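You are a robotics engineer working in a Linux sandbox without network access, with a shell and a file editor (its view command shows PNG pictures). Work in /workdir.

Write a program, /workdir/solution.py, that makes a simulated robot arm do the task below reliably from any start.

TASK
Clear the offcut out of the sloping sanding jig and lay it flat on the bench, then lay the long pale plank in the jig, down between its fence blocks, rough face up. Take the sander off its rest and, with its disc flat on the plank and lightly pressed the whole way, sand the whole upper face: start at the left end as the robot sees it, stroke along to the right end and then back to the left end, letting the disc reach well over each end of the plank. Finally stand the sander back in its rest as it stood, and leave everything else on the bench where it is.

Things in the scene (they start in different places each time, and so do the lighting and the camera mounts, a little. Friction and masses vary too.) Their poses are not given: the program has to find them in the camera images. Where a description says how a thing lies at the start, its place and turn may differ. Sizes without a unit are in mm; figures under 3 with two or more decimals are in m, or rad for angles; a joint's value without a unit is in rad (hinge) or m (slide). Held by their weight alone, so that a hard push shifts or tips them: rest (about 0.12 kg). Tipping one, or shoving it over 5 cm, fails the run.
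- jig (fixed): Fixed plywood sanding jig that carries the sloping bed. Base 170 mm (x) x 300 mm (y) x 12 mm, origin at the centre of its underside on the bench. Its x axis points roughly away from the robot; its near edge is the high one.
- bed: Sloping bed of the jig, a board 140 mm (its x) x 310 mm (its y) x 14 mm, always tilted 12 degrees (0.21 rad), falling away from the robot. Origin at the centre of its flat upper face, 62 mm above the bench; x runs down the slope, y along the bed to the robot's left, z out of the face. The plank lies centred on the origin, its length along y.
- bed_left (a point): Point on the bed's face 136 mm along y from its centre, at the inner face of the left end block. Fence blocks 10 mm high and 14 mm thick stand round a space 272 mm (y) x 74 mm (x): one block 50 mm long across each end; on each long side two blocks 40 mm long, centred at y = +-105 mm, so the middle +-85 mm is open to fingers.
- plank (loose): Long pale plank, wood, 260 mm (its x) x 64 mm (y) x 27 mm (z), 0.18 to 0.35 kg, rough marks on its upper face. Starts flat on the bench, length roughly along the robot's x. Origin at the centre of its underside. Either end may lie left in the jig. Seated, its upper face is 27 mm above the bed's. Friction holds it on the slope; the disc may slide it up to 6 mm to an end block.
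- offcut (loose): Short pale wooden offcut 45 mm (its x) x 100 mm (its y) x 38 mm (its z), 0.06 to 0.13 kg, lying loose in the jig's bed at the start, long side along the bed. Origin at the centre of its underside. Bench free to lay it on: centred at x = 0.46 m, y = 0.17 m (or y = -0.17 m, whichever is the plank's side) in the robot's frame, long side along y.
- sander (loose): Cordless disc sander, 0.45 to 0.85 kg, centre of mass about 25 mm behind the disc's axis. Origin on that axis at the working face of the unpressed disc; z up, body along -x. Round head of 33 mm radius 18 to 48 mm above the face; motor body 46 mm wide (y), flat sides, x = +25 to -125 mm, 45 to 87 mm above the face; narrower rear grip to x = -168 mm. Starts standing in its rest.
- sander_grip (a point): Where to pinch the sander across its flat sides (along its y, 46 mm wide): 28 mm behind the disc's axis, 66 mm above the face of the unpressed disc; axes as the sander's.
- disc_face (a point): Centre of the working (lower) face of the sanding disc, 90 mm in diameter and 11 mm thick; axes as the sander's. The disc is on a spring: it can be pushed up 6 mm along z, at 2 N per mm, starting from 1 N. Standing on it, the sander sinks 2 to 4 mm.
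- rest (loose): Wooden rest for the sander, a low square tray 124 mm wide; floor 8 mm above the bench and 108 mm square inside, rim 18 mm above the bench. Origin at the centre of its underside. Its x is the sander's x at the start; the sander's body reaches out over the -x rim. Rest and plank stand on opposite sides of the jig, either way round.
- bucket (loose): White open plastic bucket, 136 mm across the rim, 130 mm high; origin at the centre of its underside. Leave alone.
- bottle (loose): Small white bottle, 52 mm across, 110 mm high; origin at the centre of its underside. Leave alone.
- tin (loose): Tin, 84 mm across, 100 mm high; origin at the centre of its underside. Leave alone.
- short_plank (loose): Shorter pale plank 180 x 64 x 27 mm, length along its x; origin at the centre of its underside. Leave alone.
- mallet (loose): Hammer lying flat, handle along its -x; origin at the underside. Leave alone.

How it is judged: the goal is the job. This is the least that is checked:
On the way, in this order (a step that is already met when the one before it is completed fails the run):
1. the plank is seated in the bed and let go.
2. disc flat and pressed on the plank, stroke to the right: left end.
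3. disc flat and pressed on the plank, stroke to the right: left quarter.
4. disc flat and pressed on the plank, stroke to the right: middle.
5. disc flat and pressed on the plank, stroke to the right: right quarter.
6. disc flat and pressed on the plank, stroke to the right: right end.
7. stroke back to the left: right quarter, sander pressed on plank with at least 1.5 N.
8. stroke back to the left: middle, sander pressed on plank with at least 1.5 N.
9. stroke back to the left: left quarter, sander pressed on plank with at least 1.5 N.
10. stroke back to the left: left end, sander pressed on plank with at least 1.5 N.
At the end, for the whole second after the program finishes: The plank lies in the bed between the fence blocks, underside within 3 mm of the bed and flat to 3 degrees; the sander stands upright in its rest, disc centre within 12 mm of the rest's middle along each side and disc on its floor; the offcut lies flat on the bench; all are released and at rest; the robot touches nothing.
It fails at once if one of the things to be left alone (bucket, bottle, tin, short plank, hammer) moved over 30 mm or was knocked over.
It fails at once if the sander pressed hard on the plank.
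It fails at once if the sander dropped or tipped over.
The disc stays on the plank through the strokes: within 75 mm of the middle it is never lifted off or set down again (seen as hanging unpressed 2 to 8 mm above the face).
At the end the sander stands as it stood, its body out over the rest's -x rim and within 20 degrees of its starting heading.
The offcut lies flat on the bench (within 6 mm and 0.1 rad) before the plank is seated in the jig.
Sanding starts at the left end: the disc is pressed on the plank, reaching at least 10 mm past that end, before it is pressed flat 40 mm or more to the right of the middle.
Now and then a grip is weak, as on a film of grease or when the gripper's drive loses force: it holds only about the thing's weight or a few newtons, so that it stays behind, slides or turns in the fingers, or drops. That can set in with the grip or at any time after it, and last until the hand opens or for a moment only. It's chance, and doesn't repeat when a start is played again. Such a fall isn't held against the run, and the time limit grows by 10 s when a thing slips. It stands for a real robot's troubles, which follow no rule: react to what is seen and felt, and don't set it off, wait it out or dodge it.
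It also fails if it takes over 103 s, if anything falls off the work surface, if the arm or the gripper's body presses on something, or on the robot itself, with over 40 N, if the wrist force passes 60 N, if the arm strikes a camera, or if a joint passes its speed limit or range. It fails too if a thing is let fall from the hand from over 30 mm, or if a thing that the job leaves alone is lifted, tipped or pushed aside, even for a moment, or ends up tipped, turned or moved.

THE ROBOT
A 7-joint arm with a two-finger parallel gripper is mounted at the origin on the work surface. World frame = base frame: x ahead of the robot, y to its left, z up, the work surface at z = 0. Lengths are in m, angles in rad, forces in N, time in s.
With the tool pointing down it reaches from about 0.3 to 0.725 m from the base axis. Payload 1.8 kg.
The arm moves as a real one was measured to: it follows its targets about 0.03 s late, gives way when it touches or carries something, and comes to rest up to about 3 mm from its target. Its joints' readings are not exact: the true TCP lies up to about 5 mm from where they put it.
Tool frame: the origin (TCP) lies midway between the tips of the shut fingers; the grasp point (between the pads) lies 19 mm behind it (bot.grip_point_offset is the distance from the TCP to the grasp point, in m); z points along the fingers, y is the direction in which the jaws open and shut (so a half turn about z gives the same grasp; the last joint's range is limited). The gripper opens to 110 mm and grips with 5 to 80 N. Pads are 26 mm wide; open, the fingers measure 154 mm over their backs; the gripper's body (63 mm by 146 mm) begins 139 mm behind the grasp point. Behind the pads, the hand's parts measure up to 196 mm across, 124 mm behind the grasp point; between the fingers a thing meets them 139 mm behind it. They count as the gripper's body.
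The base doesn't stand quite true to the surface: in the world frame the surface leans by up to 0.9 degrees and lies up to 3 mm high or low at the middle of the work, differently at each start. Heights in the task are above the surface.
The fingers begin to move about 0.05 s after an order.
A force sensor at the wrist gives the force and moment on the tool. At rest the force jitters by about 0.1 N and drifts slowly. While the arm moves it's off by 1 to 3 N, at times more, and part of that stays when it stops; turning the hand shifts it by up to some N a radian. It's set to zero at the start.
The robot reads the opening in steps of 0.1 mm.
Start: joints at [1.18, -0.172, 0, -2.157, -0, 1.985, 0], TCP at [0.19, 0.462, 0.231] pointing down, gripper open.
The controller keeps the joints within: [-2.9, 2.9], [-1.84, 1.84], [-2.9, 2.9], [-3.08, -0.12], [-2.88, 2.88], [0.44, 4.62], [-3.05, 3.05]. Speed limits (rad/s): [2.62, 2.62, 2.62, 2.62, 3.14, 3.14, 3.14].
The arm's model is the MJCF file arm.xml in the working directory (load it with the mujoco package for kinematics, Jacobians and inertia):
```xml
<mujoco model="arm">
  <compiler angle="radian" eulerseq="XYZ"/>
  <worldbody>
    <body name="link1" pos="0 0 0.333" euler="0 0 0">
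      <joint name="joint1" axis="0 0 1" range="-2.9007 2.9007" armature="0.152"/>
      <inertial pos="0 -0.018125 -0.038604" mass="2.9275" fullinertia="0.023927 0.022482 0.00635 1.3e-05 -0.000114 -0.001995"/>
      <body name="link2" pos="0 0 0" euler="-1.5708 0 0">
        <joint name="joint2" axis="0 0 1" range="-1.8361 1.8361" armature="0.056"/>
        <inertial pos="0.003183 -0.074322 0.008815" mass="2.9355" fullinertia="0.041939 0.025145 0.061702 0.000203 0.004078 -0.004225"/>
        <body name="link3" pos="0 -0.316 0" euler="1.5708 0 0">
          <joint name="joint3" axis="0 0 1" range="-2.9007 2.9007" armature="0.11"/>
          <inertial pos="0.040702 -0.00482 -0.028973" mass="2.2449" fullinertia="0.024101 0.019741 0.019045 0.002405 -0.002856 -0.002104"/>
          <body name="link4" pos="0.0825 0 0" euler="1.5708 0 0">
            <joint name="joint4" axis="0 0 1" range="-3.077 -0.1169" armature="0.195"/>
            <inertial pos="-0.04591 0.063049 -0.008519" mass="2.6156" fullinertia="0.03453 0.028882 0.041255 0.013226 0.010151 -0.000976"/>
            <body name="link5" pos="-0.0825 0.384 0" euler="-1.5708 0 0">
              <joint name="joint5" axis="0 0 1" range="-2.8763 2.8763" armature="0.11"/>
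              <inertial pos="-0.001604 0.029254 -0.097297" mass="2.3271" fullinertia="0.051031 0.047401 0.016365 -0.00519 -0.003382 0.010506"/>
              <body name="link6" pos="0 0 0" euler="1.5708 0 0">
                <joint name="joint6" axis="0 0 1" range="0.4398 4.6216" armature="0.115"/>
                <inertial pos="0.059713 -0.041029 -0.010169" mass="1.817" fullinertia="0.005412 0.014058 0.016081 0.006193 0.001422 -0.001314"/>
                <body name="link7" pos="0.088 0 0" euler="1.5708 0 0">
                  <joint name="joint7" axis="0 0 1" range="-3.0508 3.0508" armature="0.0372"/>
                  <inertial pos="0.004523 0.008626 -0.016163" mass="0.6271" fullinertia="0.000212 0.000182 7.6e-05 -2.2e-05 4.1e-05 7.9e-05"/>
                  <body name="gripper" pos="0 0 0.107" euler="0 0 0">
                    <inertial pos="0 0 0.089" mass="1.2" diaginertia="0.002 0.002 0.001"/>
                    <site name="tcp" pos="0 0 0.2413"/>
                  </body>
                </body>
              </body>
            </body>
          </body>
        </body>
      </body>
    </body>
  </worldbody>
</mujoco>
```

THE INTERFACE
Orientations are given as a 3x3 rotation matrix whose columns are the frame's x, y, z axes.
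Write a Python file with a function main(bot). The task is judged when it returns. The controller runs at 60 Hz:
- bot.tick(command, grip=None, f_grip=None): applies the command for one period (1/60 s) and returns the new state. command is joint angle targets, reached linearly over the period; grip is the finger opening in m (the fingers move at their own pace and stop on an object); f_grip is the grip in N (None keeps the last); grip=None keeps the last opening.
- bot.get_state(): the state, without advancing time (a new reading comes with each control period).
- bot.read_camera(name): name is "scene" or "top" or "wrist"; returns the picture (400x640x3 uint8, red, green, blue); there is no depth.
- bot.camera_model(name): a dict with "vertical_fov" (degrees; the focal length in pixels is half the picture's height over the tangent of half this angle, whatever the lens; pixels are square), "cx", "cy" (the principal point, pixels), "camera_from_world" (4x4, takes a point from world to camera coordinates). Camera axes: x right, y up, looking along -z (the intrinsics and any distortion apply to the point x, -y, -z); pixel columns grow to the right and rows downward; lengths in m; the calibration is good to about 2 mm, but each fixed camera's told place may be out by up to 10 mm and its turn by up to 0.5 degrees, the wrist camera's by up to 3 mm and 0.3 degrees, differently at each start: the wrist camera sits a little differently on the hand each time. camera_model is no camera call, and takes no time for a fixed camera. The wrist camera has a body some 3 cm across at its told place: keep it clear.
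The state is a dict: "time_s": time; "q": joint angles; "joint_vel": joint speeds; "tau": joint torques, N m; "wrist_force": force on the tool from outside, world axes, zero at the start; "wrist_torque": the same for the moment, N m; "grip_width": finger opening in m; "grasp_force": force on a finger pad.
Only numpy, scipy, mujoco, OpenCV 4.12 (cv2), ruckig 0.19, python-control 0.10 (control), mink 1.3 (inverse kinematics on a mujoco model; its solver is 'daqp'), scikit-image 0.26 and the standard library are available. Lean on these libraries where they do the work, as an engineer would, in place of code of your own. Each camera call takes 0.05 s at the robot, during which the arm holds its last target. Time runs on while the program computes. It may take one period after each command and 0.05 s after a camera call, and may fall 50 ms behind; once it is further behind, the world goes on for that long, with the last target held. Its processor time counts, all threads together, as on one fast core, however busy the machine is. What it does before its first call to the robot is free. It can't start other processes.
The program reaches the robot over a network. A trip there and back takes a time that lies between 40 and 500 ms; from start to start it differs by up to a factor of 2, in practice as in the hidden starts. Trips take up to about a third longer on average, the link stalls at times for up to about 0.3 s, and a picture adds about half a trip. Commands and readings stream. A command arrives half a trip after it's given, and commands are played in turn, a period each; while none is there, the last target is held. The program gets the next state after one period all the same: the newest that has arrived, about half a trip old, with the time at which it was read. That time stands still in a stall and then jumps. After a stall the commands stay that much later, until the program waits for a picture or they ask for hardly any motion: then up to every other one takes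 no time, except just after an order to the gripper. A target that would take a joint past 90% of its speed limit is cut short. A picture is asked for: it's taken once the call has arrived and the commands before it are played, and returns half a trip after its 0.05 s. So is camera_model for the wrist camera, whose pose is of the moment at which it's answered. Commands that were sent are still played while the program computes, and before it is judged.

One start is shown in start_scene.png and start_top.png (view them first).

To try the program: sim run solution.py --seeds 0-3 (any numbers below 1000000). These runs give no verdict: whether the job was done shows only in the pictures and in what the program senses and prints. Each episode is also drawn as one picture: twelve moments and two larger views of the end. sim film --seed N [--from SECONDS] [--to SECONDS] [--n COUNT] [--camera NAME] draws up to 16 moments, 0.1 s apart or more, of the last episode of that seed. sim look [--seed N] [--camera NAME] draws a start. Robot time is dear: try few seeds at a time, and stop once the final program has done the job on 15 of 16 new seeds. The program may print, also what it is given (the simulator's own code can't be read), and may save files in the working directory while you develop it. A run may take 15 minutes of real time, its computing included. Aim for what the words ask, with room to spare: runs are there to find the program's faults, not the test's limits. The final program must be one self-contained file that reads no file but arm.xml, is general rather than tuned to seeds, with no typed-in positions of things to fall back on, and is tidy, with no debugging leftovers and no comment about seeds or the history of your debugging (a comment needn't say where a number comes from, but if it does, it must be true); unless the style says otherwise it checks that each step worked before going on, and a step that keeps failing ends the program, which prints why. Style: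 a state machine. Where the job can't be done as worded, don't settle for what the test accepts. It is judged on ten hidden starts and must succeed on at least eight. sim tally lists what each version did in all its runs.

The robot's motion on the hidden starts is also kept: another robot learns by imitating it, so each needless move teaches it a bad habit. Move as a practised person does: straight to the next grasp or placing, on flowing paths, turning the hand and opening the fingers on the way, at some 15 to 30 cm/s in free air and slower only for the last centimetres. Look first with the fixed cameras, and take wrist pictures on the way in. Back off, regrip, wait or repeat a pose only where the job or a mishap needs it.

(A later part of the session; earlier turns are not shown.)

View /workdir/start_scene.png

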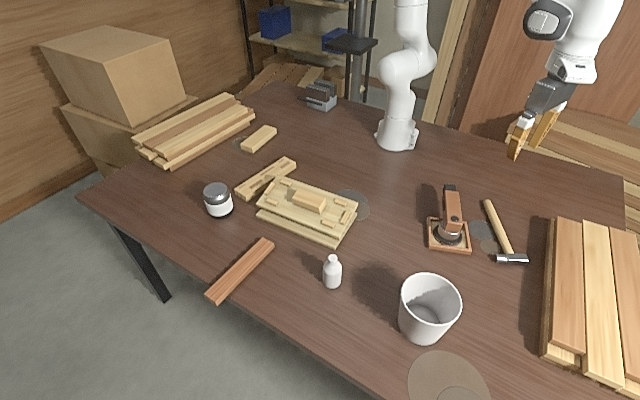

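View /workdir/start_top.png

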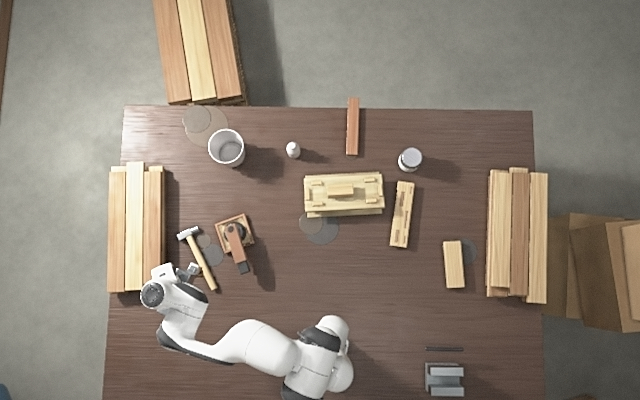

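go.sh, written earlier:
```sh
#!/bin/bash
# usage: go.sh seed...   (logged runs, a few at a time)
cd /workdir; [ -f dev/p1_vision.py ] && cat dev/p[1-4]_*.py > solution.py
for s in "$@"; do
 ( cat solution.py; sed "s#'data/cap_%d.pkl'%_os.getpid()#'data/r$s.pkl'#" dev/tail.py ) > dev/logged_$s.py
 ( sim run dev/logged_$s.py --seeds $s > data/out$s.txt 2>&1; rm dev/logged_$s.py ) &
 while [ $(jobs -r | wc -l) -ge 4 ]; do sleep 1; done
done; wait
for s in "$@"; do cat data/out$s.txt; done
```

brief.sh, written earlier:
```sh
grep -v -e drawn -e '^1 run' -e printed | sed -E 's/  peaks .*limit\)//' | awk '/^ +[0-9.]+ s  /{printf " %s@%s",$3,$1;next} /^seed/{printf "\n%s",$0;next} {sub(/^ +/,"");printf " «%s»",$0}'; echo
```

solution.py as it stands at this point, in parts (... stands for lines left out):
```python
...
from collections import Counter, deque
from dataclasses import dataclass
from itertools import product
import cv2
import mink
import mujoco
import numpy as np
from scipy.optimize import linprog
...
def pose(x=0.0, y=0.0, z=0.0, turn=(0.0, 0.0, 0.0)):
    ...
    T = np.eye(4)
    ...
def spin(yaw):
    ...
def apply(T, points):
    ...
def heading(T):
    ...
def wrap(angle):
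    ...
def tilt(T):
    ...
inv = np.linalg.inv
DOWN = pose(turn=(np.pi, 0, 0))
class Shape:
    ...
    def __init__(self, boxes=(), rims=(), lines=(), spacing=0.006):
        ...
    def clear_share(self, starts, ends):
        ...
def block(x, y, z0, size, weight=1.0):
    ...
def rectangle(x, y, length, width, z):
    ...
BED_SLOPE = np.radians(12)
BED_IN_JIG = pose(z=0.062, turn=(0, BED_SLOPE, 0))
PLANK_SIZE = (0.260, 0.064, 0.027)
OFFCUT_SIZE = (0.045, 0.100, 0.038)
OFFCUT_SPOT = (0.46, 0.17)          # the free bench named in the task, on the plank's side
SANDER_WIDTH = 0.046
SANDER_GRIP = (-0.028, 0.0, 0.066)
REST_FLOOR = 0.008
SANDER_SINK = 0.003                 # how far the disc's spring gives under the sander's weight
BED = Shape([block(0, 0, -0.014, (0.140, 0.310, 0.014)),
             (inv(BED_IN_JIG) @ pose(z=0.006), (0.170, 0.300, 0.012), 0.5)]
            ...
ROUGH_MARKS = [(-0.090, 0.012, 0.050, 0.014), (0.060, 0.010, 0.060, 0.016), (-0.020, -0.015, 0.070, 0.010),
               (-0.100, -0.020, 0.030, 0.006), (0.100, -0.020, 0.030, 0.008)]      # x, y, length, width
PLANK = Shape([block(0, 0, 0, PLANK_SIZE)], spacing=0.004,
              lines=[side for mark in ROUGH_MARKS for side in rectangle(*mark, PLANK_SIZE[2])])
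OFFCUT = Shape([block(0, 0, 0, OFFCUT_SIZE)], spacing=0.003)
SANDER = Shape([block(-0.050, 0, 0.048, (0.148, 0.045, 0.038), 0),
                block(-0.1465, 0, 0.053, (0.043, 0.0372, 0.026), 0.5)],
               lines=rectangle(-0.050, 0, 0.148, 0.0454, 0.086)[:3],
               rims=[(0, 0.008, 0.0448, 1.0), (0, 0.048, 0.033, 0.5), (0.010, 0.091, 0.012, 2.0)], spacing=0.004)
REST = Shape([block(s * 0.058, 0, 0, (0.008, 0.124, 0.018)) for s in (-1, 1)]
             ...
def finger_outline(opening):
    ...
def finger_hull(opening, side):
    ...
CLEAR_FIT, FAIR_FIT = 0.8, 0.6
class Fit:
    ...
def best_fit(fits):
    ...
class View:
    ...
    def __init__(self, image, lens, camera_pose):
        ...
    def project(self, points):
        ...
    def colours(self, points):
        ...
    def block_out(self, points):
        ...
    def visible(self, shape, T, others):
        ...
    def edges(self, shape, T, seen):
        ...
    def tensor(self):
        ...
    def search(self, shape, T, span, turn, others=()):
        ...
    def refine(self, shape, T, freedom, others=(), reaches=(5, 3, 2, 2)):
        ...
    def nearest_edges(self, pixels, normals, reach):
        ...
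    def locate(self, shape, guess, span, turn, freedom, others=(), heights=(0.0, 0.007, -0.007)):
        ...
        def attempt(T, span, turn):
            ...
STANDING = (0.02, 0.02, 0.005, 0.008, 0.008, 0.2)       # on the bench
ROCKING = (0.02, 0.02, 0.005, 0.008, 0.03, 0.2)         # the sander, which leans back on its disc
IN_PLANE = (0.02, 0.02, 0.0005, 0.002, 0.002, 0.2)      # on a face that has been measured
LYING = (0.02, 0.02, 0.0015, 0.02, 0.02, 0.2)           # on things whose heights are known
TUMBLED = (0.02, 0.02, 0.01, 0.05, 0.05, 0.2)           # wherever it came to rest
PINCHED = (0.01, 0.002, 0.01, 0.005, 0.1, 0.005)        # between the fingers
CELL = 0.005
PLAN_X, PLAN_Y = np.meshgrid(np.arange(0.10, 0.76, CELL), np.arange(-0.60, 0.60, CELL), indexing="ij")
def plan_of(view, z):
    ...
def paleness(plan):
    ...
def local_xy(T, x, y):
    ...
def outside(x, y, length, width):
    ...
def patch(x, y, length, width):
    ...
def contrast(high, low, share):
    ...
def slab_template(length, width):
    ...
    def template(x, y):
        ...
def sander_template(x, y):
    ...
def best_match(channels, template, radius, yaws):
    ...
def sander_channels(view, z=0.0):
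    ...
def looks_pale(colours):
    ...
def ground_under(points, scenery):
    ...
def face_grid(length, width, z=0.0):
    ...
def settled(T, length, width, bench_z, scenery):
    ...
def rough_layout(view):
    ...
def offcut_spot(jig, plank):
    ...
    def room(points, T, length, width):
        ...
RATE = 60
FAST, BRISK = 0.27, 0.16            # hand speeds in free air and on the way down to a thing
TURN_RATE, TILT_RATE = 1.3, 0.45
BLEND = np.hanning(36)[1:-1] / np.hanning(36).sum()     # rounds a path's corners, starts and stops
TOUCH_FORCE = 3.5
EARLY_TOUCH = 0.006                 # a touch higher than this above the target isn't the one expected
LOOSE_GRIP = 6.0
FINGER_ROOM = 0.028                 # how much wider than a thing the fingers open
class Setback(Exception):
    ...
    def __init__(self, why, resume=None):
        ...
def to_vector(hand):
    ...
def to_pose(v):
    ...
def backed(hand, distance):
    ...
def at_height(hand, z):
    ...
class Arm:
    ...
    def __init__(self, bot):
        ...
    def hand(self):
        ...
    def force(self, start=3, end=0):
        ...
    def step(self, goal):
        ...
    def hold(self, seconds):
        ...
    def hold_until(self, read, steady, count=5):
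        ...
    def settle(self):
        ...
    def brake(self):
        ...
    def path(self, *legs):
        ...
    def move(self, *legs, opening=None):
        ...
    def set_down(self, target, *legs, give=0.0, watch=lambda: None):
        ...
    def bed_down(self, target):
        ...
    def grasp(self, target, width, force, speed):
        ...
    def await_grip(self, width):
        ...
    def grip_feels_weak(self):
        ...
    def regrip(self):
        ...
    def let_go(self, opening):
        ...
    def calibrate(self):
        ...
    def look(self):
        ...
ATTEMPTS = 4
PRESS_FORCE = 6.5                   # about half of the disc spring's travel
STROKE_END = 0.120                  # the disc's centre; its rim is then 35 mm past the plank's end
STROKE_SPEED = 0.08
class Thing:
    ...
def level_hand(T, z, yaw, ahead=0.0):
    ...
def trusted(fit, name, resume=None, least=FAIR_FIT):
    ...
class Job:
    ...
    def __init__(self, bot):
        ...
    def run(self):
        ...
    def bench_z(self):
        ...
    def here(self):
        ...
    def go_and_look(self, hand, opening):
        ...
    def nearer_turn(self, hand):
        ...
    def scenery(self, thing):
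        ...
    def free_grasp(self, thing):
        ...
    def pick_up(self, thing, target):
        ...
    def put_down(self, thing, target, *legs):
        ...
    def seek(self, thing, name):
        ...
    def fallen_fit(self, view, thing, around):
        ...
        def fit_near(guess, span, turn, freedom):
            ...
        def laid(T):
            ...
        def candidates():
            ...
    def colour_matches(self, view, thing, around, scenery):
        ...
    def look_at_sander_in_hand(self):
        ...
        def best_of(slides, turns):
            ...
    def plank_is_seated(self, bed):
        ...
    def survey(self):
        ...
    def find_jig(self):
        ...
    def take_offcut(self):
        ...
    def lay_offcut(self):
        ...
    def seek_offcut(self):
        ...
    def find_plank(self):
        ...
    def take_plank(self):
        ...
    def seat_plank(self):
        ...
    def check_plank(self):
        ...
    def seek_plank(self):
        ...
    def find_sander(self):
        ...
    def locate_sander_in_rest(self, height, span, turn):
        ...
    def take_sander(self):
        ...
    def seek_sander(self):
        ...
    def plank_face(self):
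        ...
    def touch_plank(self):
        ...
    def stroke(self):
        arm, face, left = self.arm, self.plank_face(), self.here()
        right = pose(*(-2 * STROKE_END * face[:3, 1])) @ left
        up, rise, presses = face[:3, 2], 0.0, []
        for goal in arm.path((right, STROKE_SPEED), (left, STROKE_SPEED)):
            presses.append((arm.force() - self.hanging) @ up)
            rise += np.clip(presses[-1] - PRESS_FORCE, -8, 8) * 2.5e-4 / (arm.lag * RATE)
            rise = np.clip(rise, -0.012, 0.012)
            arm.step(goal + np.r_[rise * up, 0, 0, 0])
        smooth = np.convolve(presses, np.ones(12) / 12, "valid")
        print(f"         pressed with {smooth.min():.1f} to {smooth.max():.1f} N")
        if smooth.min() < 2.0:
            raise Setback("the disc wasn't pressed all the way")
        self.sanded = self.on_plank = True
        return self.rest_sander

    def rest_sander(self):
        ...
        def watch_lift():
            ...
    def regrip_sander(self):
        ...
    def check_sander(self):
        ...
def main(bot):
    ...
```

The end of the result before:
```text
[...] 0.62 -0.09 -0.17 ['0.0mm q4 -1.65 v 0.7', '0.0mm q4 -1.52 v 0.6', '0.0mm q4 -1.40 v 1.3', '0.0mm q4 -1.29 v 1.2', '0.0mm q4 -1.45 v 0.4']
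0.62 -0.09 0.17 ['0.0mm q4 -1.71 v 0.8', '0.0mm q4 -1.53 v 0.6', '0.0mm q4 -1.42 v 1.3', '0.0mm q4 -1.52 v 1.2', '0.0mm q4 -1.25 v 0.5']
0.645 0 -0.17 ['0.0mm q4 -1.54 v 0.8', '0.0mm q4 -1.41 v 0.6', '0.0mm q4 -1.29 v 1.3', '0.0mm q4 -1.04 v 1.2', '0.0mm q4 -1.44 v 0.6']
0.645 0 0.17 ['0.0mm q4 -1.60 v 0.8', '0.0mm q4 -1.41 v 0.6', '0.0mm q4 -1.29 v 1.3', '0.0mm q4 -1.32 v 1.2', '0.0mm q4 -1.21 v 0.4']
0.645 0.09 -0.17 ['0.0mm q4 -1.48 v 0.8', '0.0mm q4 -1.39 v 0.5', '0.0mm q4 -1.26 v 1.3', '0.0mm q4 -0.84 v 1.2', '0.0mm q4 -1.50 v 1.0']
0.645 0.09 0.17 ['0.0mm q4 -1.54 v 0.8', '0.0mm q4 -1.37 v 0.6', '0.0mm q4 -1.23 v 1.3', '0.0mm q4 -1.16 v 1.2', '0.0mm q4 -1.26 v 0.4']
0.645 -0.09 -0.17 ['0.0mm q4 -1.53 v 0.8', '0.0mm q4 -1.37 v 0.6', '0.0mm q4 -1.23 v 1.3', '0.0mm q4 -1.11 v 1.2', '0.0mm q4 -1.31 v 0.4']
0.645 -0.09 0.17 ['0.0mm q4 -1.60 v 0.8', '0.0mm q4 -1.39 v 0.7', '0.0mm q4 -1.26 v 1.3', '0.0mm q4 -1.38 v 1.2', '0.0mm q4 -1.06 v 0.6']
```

```bash
cd /workdir; python - <<'E'
s=open('solution.py').read()
s=s.replace('''        right = pose(*(-2 * STROKE_END * face[:3, 1])) @ left
''','''        rounding = STROKE_SPEED * BLEND @ np.abs(np.arange(len(BLEND)) - (len(BLEND) - 1) / 2) / RATE
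        right = pose(*(-(2 * STROKE_END + rounding) * face[:3, 1])) @ left
''')
open('solution.py','w').write(s)
s=open('dev/tail.py').read()
s=s.replace("                else: f=5\n","                elif s.act[0]=='grease':\n                    st=dict(s.b.tick(q,.0458,f));st['grasp_force']=65.\n                    if s.act[1]<=0: s.act=None\n                    return st\n                else: f=5\n")
open('dev/tail.py','w').write(s)
E
echo "INJECT=[('lay_offcut',1.1,'drop',.25),('seat_plank',1.2,'drop',.25),('stroke',4,'weak',9)]" > dev/inj21.py
echo "INJECT=[('lay_offcut',0.8,'drop',.25),('seat_plank',0.75,'drop',.25),('touch_plank',0.5,'drop',.25)]" > dev/inj22.py
echo "INJECT=[('lay_offcut',1.4,'drop',.03),('seat_plank',1.9,'drop',.25),('stroke',6.3,'grease',9)]" > dev/inj23.py
echo "INJECT=[('seat_plank',1.0,'drop',.04),('touch_plank',1.0,'drop',.05),('rest_sander',2.6,'drop',.25)]" > dev/inj24.py
dev/go.sh 21 22 23 24 | bash dev/brief.sh
```

```text

seed 21: ran (53.4 s, 0.4 s of it while the program computed) «: {'wrist_N': 17.81, 'joint_speed': 0.6}» survey@0.0 find_jig@0.6 take_offcut@3.6 lay_offcut@5.3 «INJECT ('lay_offcut', 1.1, 'drop', 0.25)» «it slipped out of the fingers» seek_offcut@7.2 find_plank@9.0 take_plank@11.4 seat_plank@13.1 «it slipped out of the fingers» seek_plank@13.9 «plank -118.3 231.2 -89.4» take_plank@15.3 seat_plank@17.8 «INJECT ('seat_plank', 1.2, 'drop', 0.25)» «it slipped out of the fingers» seek_plank@19.8 «plank -141.8 92.1 -55.8» take_plank@22.8 seat_plank@25.2 «touch 0.4 0.2 gap -1.0» check_plank@28.1 «plank 0.3 -2.4 -2.2» find_sander@29.6 take_sander@32.1 touch_plank@33.7 «touch 0.2 0.2 gap -4.8» stroke@38.3 «INJECT ('stroke', 4, 'weak', 9)» «pressed with 5.1 to 7.6 N» rest_sander@45.0 «the grip is too weak to lift the sander» regrip_sander@45.0 rest_sander@46.6 «touch 0.2 0.2 gap -4.0» check_sander@50.7 done@51.9
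seed 22: ran (60.99 s, 1.06 s of it while the program computed) «: {'wrist_N': 11.18, 'joint_speed': 0.57}» survey@0.0 find_jig@0.7 take_offcut@3.9 lay_offcut@5.9 «INJECT ('lay_offcut', 0.8, 'drop', 0.25)» «it slipped out of the fingers» seek_offcut@7.7 take_offcut@10.9 lay_offcut@13.4 «touch -0.6 1.2 gap 4.0» «it touched down early» seek_offcut@17.1 find_plank@18.9 take_plank@21.0 seat_plank@22.7 «INJECT ('seat_plank', 0.75, 'drop', 0.25)» «it slipped out of the fingers» seek_plank@24.2 «plank -38.6 -240.9 -69.1» take_plank@26.9 seat_plank@29.4 «touch -0.3 -0.0 gap 0.4» check_plank@32.9 «plank 0.1 -1.1 -1.4» find_sander@34.5 take_sander@36.7 touch_plank@38.4 «INJECT ('touch_plank', 0.5, 'drop', 0.25)» «it slipped out of the fingers» seek_sander@39.7 take_sander@41.3 touch_plank@43.6 «touch 0.7 0.4 gap -5.8» stroke@47.7 «pressed with 5.3 to 7.6 N» rest_sander@54.4 «touch 0.0 0.1 gap -3.9» check_sander@58.2 done@59.5
seed 23: ran (47.95 s, 0.72 s of it while the program computed) «: {'wrist_N': 20.26, 'joint_speed': 0.5}» survey@0.0 find_jig@0.6 take_offcut@3.7 lay_offcut@5.3 «INJECT ('lay_offcut', 1.4, 'drop', 0.03)» «touch -1.0 0.2 gap 8.9» «it touched down early» seek_offcut@9.5 find_plank@11.3 take_plank@13.7 seat_plank@15.2 «it slipped out of the fingers» seek_plank@16.0 «plank 15.0 -354.4 -57.8» take_plank@17.4 seat_plank@19.9 «INJECT ('seat_plank', 1.9, 'drop', 0.25)» «it slipped out of the fingers» seek_plank@22.5 «plank -1.8 -1.4 -0.6» find_sander@24.1 take_sander@26.5 touch_plank@28.1 «touch 0.2 0.1 gap -6.6» stroke@32.1 «INJECT ('stroke', 6.3, 'grease', 9)» «pressed with 5.1 to 7.7 N» rest_sander@38.8 «the grip is too weak to lift the sander» regrip_sander@39.5 rest_sander@41.5 «touch 0.4 -0.6 gap -6.1» check_sander@45.3 done@46.5
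seed 24: ran (55.58 s, 6.81 s of it while the program computed) «: {'wrist_N': 18.41, 'joint_speed': 0.45}» survey@0.0 find_jig@0.8 take_offcut@3.7 lay_offcut@5.6 «touch -0.4 0.1 gap -4.6» find_plank@9.2 take_plank@11.5 seat_plank@13.2 «INJECT ('seat_plank', 1.0, 'drop', 0.04)» «it slipped out of the fingers» seek_plank@14.8 «plank 29.4 -249.8 -55.7» take_plank@17.8 seat_plank@20.3 «touch -1.0 0.4 gap 2.8» check_plank@23.9 «plank -0.5 -1.1 -0.3» find_sander@25.7 take_sander@28.1 touch_plank@29.7 «INJECT ('touch_plank', 1.0, 'drop', 0.05)» «it slipped out of the fingers» seek_sander@32.0 «the sander isn't clear in the wrist picture» seek_sander@37.1 «the sander isn't clear in the wrist picture» seek_sander@42.5 «the sander isn't clear in the wrist picture» seek_sander@48.0 «the sander isn't clear in the wrist picture» «Stopped: seek_sander failed 4 times, the last time because the sander isn't clear in the wrist picture.»
```

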